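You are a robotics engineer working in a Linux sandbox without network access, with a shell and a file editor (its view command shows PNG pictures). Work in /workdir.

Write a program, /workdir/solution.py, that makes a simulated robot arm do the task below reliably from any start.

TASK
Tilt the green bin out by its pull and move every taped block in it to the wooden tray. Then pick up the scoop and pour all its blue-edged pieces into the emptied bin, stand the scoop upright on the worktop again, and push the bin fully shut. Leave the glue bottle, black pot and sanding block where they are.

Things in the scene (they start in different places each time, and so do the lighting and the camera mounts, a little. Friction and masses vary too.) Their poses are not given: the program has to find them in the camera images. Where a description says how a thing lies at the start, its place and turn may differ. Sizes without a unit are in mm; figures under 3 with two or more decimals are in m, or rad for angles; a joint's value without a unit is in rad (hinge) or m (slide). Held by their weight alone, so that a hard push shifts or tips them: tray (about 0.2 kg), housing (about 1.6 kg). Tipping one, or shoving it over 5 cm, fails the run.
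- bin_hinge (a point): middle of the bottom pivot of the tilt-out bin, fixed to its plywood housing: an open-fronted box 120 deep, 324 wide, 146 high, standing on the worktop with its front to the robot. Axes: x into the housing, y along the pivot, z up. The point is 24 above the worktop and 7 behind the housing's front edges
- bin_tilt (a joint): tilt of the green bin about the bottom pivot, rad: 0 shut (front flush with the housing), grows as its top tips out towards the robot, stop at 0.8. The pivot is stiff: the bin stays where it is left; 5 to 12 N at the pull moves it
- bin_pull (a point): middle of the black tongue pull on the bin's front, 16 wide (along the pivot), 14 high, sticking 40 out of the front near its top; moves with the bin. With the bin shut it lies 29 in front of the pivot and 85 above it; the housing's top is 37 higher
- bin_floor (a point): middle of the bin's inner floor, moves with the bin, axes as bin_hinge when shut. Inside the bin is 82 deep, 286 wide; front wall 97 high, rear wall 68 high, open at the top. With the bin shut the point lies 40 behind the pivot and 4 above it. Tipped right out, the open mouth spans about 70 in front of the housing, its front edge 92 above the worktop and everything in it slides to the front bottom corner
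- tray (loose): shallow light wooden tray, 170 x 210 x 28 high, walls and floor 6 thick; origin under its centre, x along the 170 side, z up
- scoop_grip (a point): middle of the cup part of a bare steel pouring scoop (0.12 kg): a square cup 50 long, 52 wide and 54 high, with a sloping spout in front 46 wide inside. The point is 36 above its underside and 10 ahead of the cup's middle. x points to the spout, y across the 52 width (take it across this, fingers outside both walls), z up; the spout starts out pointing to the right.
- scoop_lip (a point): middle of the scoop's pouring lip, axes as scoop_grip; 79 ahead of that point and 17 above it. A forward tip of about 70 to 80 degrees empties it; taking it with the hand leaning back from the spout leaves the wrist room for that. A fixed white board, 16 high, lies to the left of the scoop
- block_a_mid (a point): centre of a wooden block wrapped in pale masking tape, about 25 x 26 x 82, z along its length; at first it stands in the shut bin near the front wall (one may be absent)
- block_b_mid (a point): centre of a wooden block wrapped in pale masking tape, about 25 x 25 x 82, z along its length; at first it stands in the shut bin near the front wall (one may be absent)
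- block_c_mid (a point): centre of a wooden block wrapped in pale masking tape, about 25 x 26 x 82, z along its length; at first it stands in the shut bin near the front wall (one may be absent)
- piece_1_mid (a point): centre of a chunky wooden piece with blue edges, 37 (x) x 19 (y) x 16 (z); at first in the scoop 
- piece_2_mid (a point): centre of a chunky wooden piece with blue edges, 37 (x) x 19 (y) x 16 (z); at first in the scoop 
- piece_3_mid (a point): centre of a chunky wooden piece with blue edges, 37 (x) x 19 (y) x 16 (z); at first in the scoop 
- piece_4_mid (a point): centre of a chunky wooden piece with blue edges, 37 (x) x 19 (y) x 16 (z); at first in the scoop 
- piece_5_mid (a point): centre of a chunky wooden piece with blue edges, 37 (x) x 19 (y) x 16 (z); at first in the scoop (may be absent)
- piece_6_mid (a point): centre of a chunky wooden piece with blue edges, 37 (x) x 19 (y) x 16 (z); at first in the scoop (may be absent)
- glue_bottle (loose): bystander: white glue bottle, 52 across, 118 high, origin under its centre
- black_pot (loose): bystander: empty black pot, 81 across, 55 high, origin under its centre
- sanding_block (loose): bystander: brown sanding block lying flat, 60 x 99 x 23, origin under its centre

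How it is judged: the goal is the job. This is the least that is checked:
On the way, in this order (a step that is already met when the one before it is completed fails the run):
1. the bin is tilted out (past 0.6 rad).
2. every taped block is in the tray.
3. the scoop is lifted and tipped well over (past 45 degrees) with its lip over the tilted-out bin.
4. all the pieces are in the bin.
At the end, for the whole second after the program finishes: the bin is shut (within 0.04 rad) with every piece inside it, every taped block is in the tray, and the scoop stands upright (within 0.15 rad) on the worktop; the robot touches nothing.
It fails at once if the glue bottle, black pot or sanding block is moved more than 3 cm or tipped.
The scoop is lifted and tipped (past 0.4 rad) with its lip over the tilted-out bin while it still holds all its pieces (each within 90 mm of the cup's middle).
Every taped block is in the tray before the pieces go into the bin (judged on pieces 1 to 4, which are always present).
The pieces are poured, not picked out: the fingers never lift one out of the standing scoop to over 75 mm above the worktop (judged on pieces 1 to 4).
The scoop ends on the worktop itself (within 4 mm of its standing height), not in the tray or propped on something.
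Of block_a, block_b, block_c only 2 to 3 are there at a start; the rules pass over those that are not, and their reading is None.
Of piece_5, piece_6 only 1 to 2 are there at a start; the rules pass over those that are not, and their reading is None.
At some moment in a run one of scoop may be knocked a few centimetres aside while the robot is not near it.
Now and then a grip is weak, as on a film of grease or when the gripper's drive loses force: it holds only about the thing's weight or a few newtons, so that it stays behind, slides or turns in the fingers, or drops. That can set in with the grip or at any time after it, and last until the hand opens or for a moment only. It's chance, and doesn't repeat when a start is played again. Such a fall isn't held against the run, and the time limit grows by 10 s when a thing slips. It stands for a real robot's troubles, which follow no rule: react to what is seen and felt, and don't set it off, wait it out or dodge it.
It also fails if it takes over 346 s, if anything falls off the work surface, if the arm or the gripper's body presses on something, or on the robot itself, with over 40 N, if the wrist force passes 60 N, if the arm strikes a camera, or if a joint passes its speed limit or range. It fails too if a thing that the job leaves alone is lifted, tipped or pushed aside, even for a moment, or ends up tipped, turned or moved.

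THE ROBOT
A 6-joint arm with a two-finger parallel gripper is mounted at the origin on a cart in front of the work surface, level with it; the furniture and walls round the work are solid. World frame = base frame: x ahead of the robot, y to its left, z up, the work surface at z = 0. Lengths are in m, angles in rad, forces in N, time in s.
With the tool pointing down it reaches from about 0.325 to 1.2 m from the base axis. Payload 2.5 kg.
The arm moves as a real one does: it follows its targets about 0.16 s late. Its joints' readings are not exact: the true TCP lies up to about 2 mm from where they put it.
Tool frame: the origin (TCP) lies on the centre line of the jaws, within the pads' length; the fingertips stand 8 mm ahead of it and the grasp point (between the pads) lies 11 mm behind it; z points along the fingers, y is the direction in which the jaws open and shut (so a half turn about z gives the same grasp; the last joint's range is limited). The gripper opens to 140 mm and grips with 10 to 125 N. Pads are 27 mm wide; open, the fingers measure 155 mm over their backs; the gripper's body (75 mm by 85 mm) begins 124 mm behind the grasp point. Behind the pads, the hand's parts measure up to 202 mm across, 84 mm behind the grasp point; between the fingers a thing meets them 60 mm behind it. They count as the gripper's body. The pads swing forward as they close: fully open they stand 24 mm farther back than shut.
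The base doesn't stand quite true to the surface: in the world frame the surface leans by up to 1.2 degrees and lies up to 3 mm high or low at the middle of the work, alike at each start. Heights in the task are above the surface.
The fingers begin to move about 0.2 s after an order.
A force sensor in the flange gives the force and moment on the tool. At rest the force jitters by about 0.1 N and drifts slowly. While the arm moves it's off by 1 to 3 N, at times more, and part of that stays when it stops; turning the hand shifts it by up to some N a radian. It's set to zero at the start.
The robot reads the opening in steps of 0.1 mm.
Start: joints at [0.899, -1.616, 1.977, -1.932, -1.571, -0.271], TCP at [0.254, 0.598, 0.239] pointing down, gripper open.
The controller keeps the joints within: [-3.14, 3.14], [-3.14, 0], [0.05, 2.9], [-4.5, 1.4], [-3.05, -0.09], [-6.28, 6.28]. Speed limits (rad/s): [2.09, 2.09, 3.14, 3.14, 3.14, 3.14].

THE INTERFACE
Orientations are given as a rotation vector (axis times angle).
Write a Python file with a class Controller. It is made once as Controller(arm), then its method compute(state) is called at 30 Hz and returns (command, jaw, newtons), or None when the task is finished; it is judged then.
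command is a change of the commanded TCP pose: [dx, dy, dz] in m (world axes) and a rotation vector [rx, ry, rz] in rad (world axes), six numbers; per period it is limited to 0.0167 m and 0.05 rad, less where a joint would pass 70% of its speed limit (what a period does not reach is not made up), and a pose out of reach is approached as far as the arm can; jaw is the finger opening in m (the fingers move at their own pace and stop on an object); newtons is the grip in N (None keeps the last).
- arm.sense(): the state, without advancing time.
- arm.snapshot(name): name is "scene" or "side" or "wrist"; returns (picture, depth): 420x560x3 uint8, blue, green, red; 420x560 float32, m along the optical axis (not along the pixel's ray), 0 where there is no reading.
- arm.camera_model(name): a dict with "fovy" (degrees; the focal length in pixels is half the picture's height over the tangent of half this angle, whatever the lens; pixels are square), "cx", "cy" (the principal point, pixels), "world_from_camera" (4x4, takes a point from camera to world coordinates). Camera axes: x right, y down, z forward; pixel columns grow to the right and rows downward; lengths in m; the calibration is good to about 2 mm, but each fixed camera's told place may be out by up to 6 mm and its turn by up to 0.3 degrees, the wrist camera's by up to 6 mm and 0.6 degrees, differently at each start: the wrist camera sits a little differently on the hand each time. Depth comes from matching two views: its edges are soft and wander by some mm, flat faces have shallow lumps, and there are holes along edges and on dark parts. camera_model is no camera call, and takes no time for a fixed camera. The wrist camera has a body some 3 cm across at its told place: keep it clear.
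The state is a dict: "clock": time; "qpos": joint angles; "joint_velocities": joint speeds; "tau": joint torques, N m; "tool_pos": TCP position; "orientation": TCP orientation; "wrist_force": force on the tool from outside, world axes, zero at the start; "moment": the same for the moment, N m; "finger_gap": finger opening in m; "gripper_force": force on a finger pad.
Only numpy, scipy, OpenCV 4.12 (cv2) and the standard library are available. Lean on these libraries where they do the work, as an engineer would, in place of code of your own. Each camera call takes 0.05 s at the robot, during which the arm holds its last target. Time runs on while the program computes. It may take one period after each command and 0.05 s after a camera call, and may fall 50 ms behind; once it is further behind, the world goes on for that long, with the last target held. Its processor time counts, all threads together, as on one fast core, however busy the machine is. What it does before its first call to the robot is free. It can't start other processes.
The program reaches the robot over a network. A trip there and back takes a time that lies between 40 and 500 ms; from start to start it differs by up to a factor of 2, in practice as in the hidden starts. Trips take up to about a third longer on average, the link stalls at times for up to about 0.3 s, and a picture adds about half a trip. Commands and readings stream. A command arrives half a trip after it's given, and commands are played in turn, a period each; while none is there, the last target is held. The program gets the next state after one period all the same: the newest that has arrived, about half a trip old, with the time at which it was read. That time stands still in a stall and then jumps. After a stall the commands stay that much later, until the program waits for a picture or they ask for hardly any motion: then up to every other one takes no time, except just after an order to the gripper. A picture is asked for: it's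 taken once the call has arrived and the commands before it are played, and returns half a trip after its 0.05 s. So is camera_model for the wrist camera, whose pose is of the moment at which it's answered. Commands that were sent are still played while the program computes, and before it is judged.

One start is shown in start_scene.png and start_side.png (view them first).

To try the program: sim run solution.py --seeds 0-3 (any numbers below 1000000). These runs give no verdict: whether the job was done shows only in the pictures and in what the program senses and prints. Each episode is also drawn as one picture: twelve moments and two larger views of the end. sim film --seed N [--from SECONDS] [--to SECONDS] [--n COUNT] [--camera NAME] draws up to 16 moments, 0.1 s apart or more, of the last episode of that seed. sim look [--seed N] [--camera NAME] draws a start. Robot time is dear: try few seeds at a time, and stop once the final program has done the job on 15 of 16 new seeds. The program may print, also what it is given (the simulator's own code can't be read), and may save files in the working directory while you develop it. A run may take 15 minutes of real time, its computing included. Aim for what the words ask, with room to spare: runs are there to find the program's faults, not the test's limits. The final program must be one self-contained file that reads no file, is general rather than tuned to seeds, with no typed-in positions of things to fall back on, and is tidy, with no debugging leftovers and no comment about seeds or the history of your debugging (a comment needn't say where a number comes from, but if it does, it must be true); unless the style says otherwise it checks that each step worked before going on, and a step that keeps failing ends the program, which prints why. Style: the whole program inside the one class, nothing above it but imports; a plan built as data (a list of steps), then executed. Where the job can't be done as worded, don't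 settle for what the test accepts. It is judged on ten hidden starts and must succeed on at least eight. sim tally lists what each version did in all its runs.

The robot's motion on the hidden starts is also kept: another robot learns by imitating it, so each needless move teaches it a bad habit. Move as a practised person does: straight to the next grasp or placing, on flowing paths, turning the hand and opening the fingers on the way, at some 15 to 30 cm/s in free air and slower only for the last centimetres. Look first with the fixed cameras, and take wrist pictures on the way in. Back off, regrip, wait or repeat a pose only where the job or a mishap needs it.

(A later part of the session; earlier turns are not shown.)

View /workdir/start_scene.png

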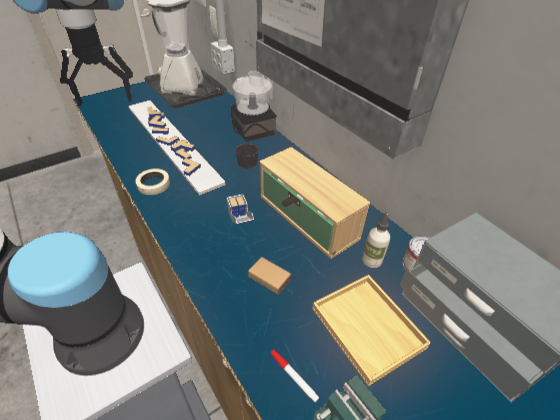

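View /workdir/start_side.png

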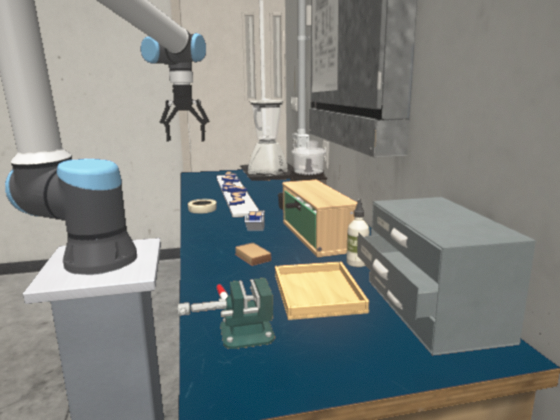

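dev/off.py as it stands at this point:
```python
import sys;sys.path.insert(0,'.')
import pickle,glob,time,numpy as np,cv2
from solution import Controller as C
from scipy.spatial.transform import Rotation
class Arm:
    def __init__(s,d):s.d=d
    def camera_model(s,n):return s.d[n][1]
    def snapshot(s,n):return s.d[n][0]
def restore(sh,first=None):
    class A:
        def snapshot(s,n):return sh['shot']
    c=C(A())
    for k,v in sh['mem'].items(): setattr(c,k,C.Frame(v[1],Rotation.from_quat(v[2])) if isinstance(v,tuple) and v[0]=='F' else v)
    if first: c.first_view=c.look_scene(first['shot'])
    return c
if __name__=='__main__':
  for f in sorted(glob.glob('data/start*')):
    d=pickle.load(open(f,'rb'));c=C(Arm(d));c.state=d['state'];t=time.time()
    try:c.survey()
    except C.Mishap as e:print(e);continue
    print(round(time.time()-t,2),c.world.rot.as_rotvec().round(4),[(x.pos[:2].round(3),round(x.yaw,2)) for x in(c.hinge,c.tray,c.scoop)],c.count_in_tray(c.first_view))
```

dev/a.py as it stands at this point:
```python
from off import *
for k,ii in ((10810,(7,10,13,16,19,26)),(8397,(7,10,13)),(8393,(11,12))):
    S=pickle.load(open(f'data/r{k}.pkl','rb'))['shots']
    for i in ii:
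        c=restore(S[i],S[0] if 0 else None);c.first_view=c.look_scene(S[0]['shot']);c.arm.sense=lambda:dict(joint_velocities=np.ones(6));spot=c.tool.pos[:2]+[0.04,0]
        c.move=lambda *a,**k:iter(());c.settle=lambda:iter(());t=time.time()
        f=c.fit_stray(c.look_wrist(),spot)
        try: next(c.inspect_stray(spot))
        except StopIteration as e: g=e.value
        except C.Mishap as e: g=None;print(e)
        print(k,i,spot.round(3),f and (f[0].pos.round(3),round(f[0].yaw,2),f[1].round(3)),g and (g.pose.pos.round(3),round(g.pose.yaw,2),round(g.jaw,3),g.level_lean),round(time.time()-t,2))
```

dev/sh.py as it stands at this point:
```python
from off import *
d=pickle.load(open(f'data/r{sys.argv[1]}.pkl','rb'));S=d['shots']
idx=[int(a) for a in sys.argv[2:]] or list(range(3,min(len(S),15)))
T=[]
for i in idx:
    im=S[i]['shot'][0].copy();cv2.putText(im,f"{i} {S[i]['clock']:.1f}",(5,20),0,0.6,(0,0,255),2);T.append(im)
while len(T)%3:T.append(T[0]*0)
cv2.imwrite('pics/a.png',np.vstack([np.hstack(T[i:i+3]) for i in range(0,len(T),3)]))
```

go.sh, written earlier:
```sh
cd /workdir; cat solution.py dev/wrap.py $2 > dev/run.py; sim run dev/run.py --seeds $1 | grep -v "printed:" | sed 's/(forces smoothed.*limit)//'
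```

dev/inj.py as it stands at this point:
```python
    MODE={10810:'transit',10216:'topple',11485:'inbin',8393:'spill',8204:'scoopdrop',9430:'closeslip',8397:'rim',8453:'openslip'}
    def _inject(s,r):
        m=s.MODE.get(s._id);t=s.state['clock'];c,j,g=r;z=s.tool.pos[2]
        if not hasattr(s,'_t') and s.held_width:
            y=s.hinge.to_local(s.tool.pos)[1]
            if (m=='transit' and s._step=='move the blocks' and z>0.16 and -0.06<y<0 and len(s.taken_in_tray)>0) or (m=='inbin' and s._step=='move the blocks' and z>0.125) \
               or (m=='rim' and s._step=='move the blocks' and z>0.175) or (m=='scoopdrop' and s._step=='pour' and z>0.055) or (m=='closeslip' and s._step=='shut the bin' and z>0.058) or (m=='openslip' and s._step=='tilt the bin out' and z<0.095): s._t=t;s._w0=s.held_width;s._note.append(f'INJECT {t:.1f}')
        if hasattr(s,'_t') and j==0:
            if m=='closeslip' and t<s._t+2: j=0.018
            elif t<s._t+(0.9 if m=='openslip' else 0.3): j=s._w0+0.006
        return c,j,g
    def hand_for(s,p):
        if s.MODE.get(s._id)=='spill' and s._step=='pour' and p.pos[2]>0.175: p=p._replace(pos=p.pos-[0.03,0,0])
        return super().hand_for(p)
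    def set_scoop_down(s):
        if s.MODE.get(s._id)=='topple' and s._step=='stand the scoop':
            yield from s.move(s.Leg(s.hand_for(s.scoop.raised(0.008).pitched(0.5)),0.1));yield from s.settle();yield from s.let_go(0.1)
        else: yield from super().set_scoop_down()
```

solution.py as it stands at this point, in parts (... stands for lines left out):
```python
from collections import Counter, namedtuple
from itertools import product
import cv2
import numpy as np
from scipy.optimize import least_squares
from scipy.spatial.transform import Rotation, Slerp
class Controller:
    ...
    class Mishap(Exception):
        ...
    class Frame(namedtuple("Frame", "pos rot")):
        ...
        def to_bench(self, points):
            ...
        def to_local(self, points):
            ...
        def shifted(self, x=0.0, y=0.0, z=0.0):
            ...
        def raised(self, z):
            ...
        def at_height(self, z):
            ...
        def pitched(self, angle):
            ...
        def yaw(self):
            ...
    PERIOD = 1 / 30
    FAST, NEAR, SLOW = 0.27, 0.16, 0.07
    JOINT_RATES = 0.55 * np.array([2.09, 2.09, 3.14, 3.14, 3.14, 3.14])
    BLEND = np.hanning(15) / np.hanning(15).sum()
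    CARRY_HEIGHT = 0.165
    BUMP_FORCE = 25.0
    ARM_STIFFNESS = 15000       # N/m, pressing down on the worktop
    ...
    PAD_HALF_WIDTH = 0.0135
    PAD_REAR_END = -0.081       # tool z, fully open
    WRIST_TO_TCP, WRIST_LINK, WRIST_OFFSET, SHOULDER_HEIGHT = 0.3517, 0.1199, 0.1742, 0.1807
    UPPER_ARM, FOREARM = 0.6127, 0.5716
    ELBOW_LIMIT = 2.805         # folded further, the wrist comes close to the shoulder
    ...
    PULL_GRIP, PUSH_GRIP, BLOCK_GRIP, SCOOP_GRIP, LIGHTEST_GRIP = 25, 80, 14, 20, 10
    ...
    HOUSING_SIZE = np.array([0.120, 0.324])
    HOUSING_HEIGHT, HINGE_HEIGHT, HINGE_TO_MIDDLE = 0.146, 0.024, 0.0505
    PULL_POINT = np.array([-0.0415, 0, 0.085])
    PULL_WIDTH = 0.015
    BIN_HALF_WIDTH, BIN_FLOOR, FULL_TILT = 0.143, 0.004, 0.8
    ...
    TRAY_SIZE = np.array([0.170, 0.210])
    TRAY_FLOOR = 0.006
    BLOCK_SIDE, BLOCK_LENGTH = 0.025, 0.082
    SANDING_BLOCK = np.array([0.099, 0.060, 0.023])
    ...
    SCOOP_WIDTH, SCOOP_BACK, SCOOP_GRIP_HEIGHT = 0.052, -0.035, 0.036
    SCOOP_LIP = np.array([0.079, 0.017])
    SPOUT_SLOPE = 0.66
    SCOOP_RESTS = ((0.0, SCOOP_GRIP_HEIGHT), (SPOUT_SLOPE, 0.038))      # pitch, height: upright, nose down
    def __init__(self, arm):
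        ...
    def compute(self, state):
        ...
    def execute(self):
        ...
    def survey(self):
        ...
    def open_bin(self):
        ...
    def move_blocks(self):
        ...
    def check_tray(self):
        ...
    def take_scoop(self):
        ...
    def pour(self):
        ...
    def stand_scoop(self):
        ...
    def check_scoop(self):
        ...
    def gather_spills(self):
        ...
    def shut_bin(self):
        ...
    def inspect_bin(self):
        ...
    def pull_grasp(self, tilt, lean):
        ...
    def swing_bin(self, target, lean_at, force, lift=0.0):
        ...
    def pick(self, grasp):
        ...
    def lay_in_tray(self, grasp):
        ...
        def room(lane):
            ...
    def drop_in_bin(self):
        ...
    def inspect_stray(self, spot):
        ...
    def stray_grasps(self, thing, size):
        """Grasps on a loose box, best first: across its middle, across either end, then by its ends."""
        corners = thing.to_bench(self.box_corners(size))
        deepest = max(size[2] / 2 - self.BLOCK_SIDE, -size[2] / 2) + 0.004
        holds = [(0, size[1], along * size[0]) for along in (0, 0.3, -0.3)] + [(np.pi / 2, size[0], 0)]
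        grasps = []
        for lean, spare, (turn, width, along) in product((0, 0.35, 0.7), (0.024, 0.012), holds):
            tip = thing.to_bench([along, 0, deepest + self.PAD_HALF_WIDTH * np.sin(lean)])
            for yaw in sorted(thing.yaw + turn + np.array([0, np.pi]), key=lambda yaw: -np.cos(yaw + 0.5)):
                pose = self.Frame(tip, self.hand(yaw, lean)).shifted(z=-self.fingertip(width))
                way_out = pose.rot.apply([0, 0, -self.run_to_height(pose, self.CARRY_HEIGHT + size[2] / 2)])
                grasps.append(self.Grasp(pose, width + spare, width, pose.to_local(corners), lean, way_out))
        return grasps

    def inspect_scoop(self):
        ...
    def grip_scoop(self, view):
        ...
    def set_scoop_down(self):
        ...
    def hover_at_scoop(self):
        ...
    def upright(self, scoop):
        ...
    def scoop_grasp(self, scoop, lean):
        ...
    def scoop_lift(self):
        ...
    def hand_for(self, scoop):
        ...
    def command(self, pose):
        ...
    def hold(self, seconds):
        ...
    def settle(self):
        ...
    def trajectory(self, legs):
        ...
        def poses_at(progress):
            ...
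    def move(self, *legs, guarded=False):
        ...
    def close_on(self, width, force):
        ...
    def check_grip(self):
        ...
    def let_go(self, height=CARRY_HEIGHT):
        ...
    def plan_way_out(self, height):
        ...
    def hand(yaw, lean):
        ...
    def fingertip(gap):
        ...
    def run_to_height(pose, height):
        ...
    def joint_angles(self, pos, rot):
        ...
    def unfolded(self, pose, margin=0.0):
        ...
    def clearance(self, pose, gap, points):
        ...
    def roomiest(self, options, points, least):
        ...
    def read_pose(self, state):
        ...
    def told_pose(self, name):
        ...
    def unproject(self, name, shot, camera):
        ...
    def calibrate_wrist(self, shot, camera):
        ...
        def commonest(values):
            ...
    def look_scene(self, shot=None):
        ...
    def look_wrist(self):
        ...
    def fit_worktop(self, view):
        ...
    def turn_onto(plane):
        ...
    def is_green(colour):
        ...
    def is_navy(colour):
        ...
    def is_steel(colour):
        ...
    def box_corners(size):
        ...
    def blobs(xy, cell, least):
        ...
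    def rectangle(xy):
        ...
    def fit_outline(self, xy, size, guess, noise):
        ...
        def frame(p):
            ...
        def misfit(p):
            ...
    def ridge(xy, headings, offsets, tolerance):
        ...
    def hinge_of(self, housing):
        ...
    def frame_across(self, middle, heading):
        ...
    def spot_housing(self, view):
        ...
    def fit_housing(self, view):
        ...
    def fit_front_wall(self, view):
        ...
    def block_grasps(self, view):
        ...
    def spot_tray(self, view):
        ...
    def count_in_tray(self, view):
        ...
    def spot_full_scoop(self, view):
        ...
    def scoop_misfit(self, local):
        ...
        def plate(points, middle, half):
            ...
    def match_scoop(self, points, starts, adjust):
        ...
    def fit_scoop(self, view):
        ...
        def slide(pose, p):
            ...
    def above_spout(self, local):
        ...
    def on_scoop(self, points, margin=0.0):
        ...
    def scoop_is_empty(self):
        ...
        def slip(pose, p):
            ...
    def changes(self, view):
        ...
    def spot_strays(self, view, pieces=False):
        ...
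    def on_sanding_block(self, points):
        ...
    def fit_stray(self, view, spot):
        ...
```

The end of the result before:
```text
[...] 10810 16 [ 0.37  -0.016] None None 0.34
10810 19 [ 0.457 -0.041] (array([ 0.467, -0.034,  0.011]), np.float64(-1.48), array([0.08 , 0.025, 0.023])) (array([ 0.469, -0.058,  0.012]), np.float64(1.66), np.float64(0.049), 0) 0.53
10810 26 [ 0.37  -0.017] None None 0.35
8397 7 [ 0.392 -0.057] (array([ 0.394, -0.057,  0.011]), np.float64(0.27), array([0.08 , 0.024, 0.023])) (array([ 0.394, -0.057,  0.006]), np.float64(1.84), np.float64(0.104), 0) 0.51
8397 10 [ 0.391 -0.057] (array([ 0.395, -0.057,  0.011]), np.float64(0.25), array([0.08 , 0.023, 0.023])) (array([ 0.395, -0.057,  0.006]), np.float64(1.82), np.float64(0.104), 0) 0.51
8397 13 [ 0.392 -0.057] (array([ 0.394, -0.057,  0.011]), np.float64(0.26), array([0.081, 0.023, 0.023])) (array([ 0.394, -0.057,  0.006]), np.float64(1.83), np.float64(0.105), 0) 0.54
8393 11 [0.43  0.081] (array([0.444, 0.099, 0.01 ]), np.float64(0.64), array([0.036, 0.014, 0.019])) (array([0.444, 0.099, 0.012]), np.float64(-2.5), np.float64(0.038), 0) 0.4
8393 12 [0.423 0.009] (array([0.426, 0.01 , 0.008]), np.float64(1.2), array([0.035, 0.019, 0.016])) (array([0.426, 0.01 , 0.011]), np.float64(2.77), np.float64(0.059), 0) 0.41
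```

```bash
cd /workdir; python3 - <<'E'
s=open('solution.py').read()
i=s.index("        for lean, spare, (turn");j=s.index("        return grasps\n",i)
s=s[:i]+'''        for lean, spare, (turn, width, along) in product((0, 0.35, -0.35, 0.7), (0.024, 0.012), holds):
            yaw = (thing.yaw + turn + 2.4) % np.pi - 2.4        # the half turn that does not wind up the wrist
            tip = thing.to_bench([along, 0, deepest + self.PAD_HALF_WIDTH * abs(np.sin(lean))])
            reach = max(self.fingertip(width), self.fingertip(0) - 0.002)       # clear even if they shut on nothing
            pose = self.Frame(tip, self.hand(yaw, lean)).shifted(z=-reach)
            way_out = pose.rot.apply([0, 0, -self.run_to_height(pose, self.CARRY_HEIGHT + size[2] / 2)])
            grasps.append(self.Grasp(pose, width + spare, width, pose.to_local(corners), lean, way_out))
'''+s[j:]
open('solution.py','w').write(s)
w=open('dev/inj.py').read()
w=w.replace("MODE={","MODE={9714:'tray',11332:'sideways',9251:'mid',10208:'transit',")
w=w.replace("or (m=='rim'","or (m=='tray' and s._step=='move the blocks' and y<-0.25 and z<0.15) or (m=='mid' and s._step=='move the blocks' and z>0.15) or (m=='rim'")
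w+='''    def lay_in_tray(s,g):
        if s.MODE.get(s._id)=='sideways' and not hasattr(s,'_t'):
            s._t=-9;yield from s.move(s.Leg(s.Frame(s.hinge.to_bench([-0.04,-0.05,0.17]),s.hand(s.hinge.yaw-1.57,0.9)),0.2),s.Leg(s.Frame(s.hinge.to_bench([-0.04,-0.05,0.15]),s.hand(s.hinge.yaw-1.57,0.9)),0.2))
            yield from s.let_go(0.2);raise s.Mishap('injected sideways drop')
        yield from super().lay_in_tray(g)
'''
open('dev/inj.py','w').write(w)
E
(bash dev/go.sh 0-4 dev/inj.py;bash dev/go.sh 10 dev/inj.py) | sed 's/dT\[[^]]*\] //g'
```

```text
seed 0: stopped at 14.68 s: the force at the wrist passed 60 N (14.68 s, 0.07 s of it while the program computed)
  peaks : {'wrist_N': 64.73, 'joint_speed': 0.55}
seed 1: ran (56.74 s, 0.13 s of it while the program computed)
  peaks : {'wrist_N': 17.34, 'joint_speed': 0.57}
    15.2 s, move the blocks: injected sideways drop
    Done.
    id 11332 [survey 0.0] [tilt the bin out 0.0] H(0.6276,0.0387,0.108) tilt -0.000/-4.7 clr 58 gap 14.5 H(0.6276,0.0388,0.108) tilt 0.780/0.7 [move the blocks 10.1] blocks [26, 26] gap 24.8 [move the blocks 15.2] H(0.6279,0.0391,0.110) tilt 0.784/0.8 blocks [82, 26] tray 0 0.00 gap 80.6 gap 24.6 [check the tray 30.8] tray 2 0.00 [take the scoop 34.2] S(0.427,0.158,-1.60,up 1.00) room 0:53 gap 51.5 [pour 37.2] empty True moved [ 2.   0.  -0.6] 0.01 []  [stand the scoop 41.1] [check the scoop 44.4] S(0.428,0.160,-1.61,up 1.00) [gather spills 45.7] H(0.6281,0.0393,0.109) tilt 0.784/0.8 [shut the bin 48.5] clr 79 gap 14.5 H(0.6293,0.0398,0.109) tilt -0.020/-5.2
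    peaks {'tilt the bin out': 22, 'move the blocks': 26, 'check the tray': 18, 'take the scoop': 18, 'pour': 19, 'stand the scoop': 19, 'check the scoop': 18, 'gather spills': 19, 'shut the bin': 22}
seed 2: ran (58.76 s, 0.38 s of it while the program computed)
  peaks : {'wrist_N': 19.57, 'joint_speed': 0.55}
    12.6 s, move the blocks: the thing slipped out of the fingers
    Done.
    id 9251 [survey 0.0] [tilt the bin out 0.0] H(0.6004,0.0877,-0.110) tilt -0.004/-5.8 clr 42 gap 14.6 H(0.6005,0.0878,-0.110) tilt 0.792/0.1 [move the blocks 8.8] blocks [26, 26, 26] gap 25.0 INJECT 11.6 [move the blocks 12.6] H(0.6008,0.0877,-0.109) tilt 0.796/0.1 blocks [26, 26] tray 0 0.00 gap 25.0 gap 24.6 room 9:18 gap 23.8 [check the tray 34.4] tray 3 0.00 [take the scoop 37.8] S(0.451,0.220,-2.01,up 1.00) room 0:12 gap 51.5 [pour 40.5] empty True moved [1.3 0.  0.8] 0.01 []  [stand the scoop 44.2] [check the scoop 47.3] S(0.450,0.222,-2.01,up 1.00) [gather spills 48.5] H(0.6007,0.0876,-0.109) tilt 0.796/0.3 [shut the bin 51.1] clr 7 gap 14.6 H(0.6037,0.0864,-0.109) tilt 0.004/-5.2
    peaks {'tilt the bin out': 21, 'move the blocks': 11, 'check the tray': 7, 'take the scoop': 6, 'pour': 8, 'stand the scoop': 7, 'check the scoop': 6, 'gather spills': 6, 'shut the bin': 11}
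seed 3: ran (54.78 s, 0.3 s of it while the program computed)
  peaks : {'wrist_N': 19.07, 'joint_speed': 0.56}
    19.8 s, move the blocks: the thing slipped out of the fingers
    Done.
    id 10208 [survey 0.0] [tilt the bin out 0.0] H(0.6134,-0.0433,0.006) tilt -0.000/-5.3 clr 70 gap 14.5 H(0.6134,-0.0435,0.011) tilt 0.784/0.2 [move the blocks 9.8] blocks [27, 24] gap 25.4 gap 24.9 INJECT 18.8 [move the blocks 19.8] H(0.6137,-0.0442,0.010) tilt 0.784/0.2 blocks [] tray 1 0.00 room 8:9 gap 23.8 [check the tray 28.5] tray 2 0.00 [take the scoop 32.1] S(0.416,0.244,-1.84,up 1.00) room 0:50 gap 51.5 [pour 34.9] empty True moved [-0.4 -0.  -0.2] 0.01 []  [stand the scoop 39.5] [check the scoop 42.7] S(0.417,0.244,-1.83,up 1.00) [gather spills 43.9] H(0.6132,-0.0435,0.010) tilt 0.788/0.8 [shut the bin 46.9] clr 70 gap 14.5 H(0.6160,-0.0439,0.012) tilt -0.000/-5.2
    peaks {'tilt the bin out': 19, 'move the blocks': 12, 'check the tray': 6, 'take the scoop': 7, 'pour': 6, 'stand the scoop': 8, 'check the scoop': 6, 'gather spills': 5, 'shut the bin': 10}
seed 4: ran (62.35 s, 0.14 s of it while the program computed)
  peaks : {'wrist_N': 18.74, 'joint_speed': 0.55}
    20.7 s, move the blocks: the thing slipped out of the fingers
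    Done.
    id 10810 [survey 0.0] [tilt the bin out 0.0] H(0.6303,-0.0000,-0.098) tilt -0.000/-5.7 clr 68 gap 14.6 H(0.6304,-0.0004,-0.098) tilt 0.792/0.2 [move the blocks 10.4] blocks [24, 24, 25] gap 24.8 gap 24.9 INJECT 19.6 [move the blocks 20.7] H(0.6303,-0.0004,-0.098) tilt 0.792/0.2 blocks [26] tray 1 0.00 gap 24.8 room 2:14 gap 25.0 [check the tray 35.8] tray 3 0.00 [take the scoop 39.3] S(0.453,0.229,-1.67,up 1.00) room 0:63 gap 51.5 [pour 42.3] empty True moved [0.5 0.  0.2] 0.00 []  [stand the scoop 46.6] [check the scoop 49.8] S(0.453,0.230,-1.67,up 1.00) [gather spills 51.1] H(0.6304,-0.0006,-0.098) tilt 0.792/0.2 [shut the bin 53.9] clr 68 gap 14.5 H(0.6338,-0.0008,-0.096) tilt -0.000/-5.8
    peaks {'tilt the bin out': 21, 'move the blocks': 15, 'check the tray': 14, 'take the scoop': 13, 'pour': 14, 'stand the scoop': 14, 'check the scoop': 13, 'gather spills': 15, 'shut the bin': 11}
seed 0 drawn, picture: /workdir/pics/film_56_0.png
seed 1 drawn, picture: /workdir/pics/film_56_1.png
seed 2 drawn, picture: /workdir/pics/film_56_2.png
seed 3 drawn, picture: /workdir/pics/film_56_3.png
seed 4 drawn, picture: /workdir/pics/film_56_4.png
5 run
seed 10: ran (57.5 s, 0.12 s of it while the program computed)
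  peaks : {'wrist_N': 19.57, 'joint_speed': 0.54}
    14.6 s, move the blocks: the thing slipped out of the fingers
    35.6 s, move the blocks: the thing slipped out of the fingers
    49.2 s, take the scoop: no scoop that can be gripped is under the hand
    51.7 s, take the scoop: no scoop that can be gripped is under the hand
    53.4 s, take the scoop: no scoop that can be gripped is under the hand
    55.1 s, take the scoop: no scoop that can be gripped is under the hand
    Stopping: 'take the scoop' failed 4 times.
    id 8397 [survey 0.0] [tilt the bin out 0.0] H(0.6000,0.0634,-0.033) tilt -0.004/-5.8 clr 80 gap 14.6 H(0.5997,0.0643,-0.032) tilt 0.788/0.2 [move the blocks 10.1] blocks [26, 25, 25] gap 24.9 INJECT 13.4 [move the blocks 14.6] H(0.6000,0.0639,-0.033) tilt 0.792/0.2 blocks [25, 25] tray 0 0.00 gap 24.8 gap 25.0 room 3:22 gap 80.5 [move the blocks 35.6] H(0.6003,0.0641,-0.034) tilt 0.796/0.2 blocks [] tray 2 0.00 room 3:23 gap 80.5 [check the tray 46.0] tray 3 0.00 [take the scoop 49.2] S(None) [take the scoop 49.2] S(None) [take the scoop 51.7] S(None) [take the scoop 53.4] S(None)
    peaks {'tilt the bin out': 20, 'move the blocks': 9, 'check the tray': 8, 'take the scoop': 7}
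seed 10 drawn, picture: /workdir/pics/film_57_10.png
1 run
```

```bash
cd /workdir; sim film --seed 0 --from 13.5 --to 14.7 --n 12 --camera side; cat > dev/a.py <<'E'
from off import *
d=pickle.load(open(f'data/r8397.pkl','rb'));S=d['shots']
print([(i,s['name'][:2],round(s['clock'],1),s['mem']['scoop'][1].round(3)) for i,s in enumerate(S) if i>2])
for l in d['log']:
    s=l[0]
    if 33<s['clock']<35.7 and int(s['clock']*30)%3==0:print(round(s['clock'],2),s['tool_pos'].round(3),round(s['finger_gap'],4),round(s['gripper_force'],1))
E
python3 dev/a.py; python3 dev/sh.py 8397 6 9 11 12 13 14
```

View /workdir/pics/a.png

View /workdir/pics/part_4_0.png

```text
picture: /workdir/pics/part_4_0.png
[(3, 'wr', 4.5, array([0.335, 0.278, 0.036])), (4, 'wr', 10.1, array([0.335, 0.278, 0.036])), (5, 'wr', 16.6, array([0.335, 0.278, 0.036])), (6, 'sc', 16.6, array([0.335, 0.278, 0.036])), (7, 'wr', 31.0, array([0.335, 0.278, 0.036])), (8, 'wr', 37.6, array([0.335, 0.278, 0.036])), (9, 'sc', 37.6, array([0.335, 0.278, 0.036])), (10, 'wr', 40.1, array([0.335, 0.279, 0.036])), (11, 'sc', 49.2, array([0.335, 0.279, 0.036])), (12, 'wr', 49.2, array([0.335, 0.279, 0.036])), (13, 'sc', 49.2, array([0.335, 0.279, 0.036])), (14, 'wr', 51.7, array([0.392, 0.317, 0.036])), (15, 'sc', 51.7, array([0.392, 0.317, 0.036])), (16, 'wr', 53.4, array([0.404, 0.313, 0.036])), (17, 'sc', 53.4, array([0.404, 0.313, 0.036])), (18, 'wr', 55.1, array([0.394, 0.317, 0.036])), (19, 'sc', 55.1, array([0.394, 0.317, 0.036]))]
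33.02 [ 0.362 -0.087  0.17 ] 0.1044 0.0
33.12 [ 0.365 -0.087  0.169] 0.1044 0.0
33.23 [ 0.369 -0.087  0.166] 0.1044 0.0
33.32 [ 0.372 -0.087  0.16 ] 0.1044 0.0
33.42 [ 0.374 -0.087  0.144] 0.1044 0.0
33.52 [ 0.375 -0.087  0.122] 0.1044 0.0
33.62 [ 0.375 -0.086  0.096] 0.1044 0.0
33.73 [ 0.375 -0.085  0.07 ] 0.1044 0.0
33.82 [ 0.374 -0.085  0.05 ] 0.1044 0.0
33.92 [ 0.374 -0.084  0.033] 0.1044 0.0
34.02 [ 0.374 -0.084  0.024] 0.1044 0.0
34.12 [ 0.374 -0.084  0.016] 0.1044 0.0
34.23 [ 0.374 -0.084  0.011] 0.1044 0.0
34.33 [ 0.374 -0.083  0.009] 0.1044 0.0
34.42 [ 0.374 -0.083  0.008] 0.1044 0.0
34.52 [ 0.374 -0.084  0.008] 0.082 0.3
34.62 [ 0.374 -0.084  0.008] 0.0805 14.9
34.73 [ 0.374 -0.084  0.008] 0.0805 14.9
34.83 [ 0.374 -0.084  0.008] 0.0811 2.7
34.92 [ 0.374 -0.084  0.008] 0.0811 1.7
35.02 [ 0.374 -0.084  0.008] 0.0811 1.7
35.12 [ 0.374 -0.084  0.009] 0.0811 1.7
35.23 [ 0.374 -0.084  0.013] 0.0811 1.5
35.33 [ 0.374 -0.084  0.021] 0.0811 1.0
35.42 [ 0.374 -0.084  0.035] 0.0529 0.0
35.52 [ 0.374 -0.085  0.052] 0.0159 0.0
35.62 [ 0.375 -0.085  0.078] 0.0 0.0
```

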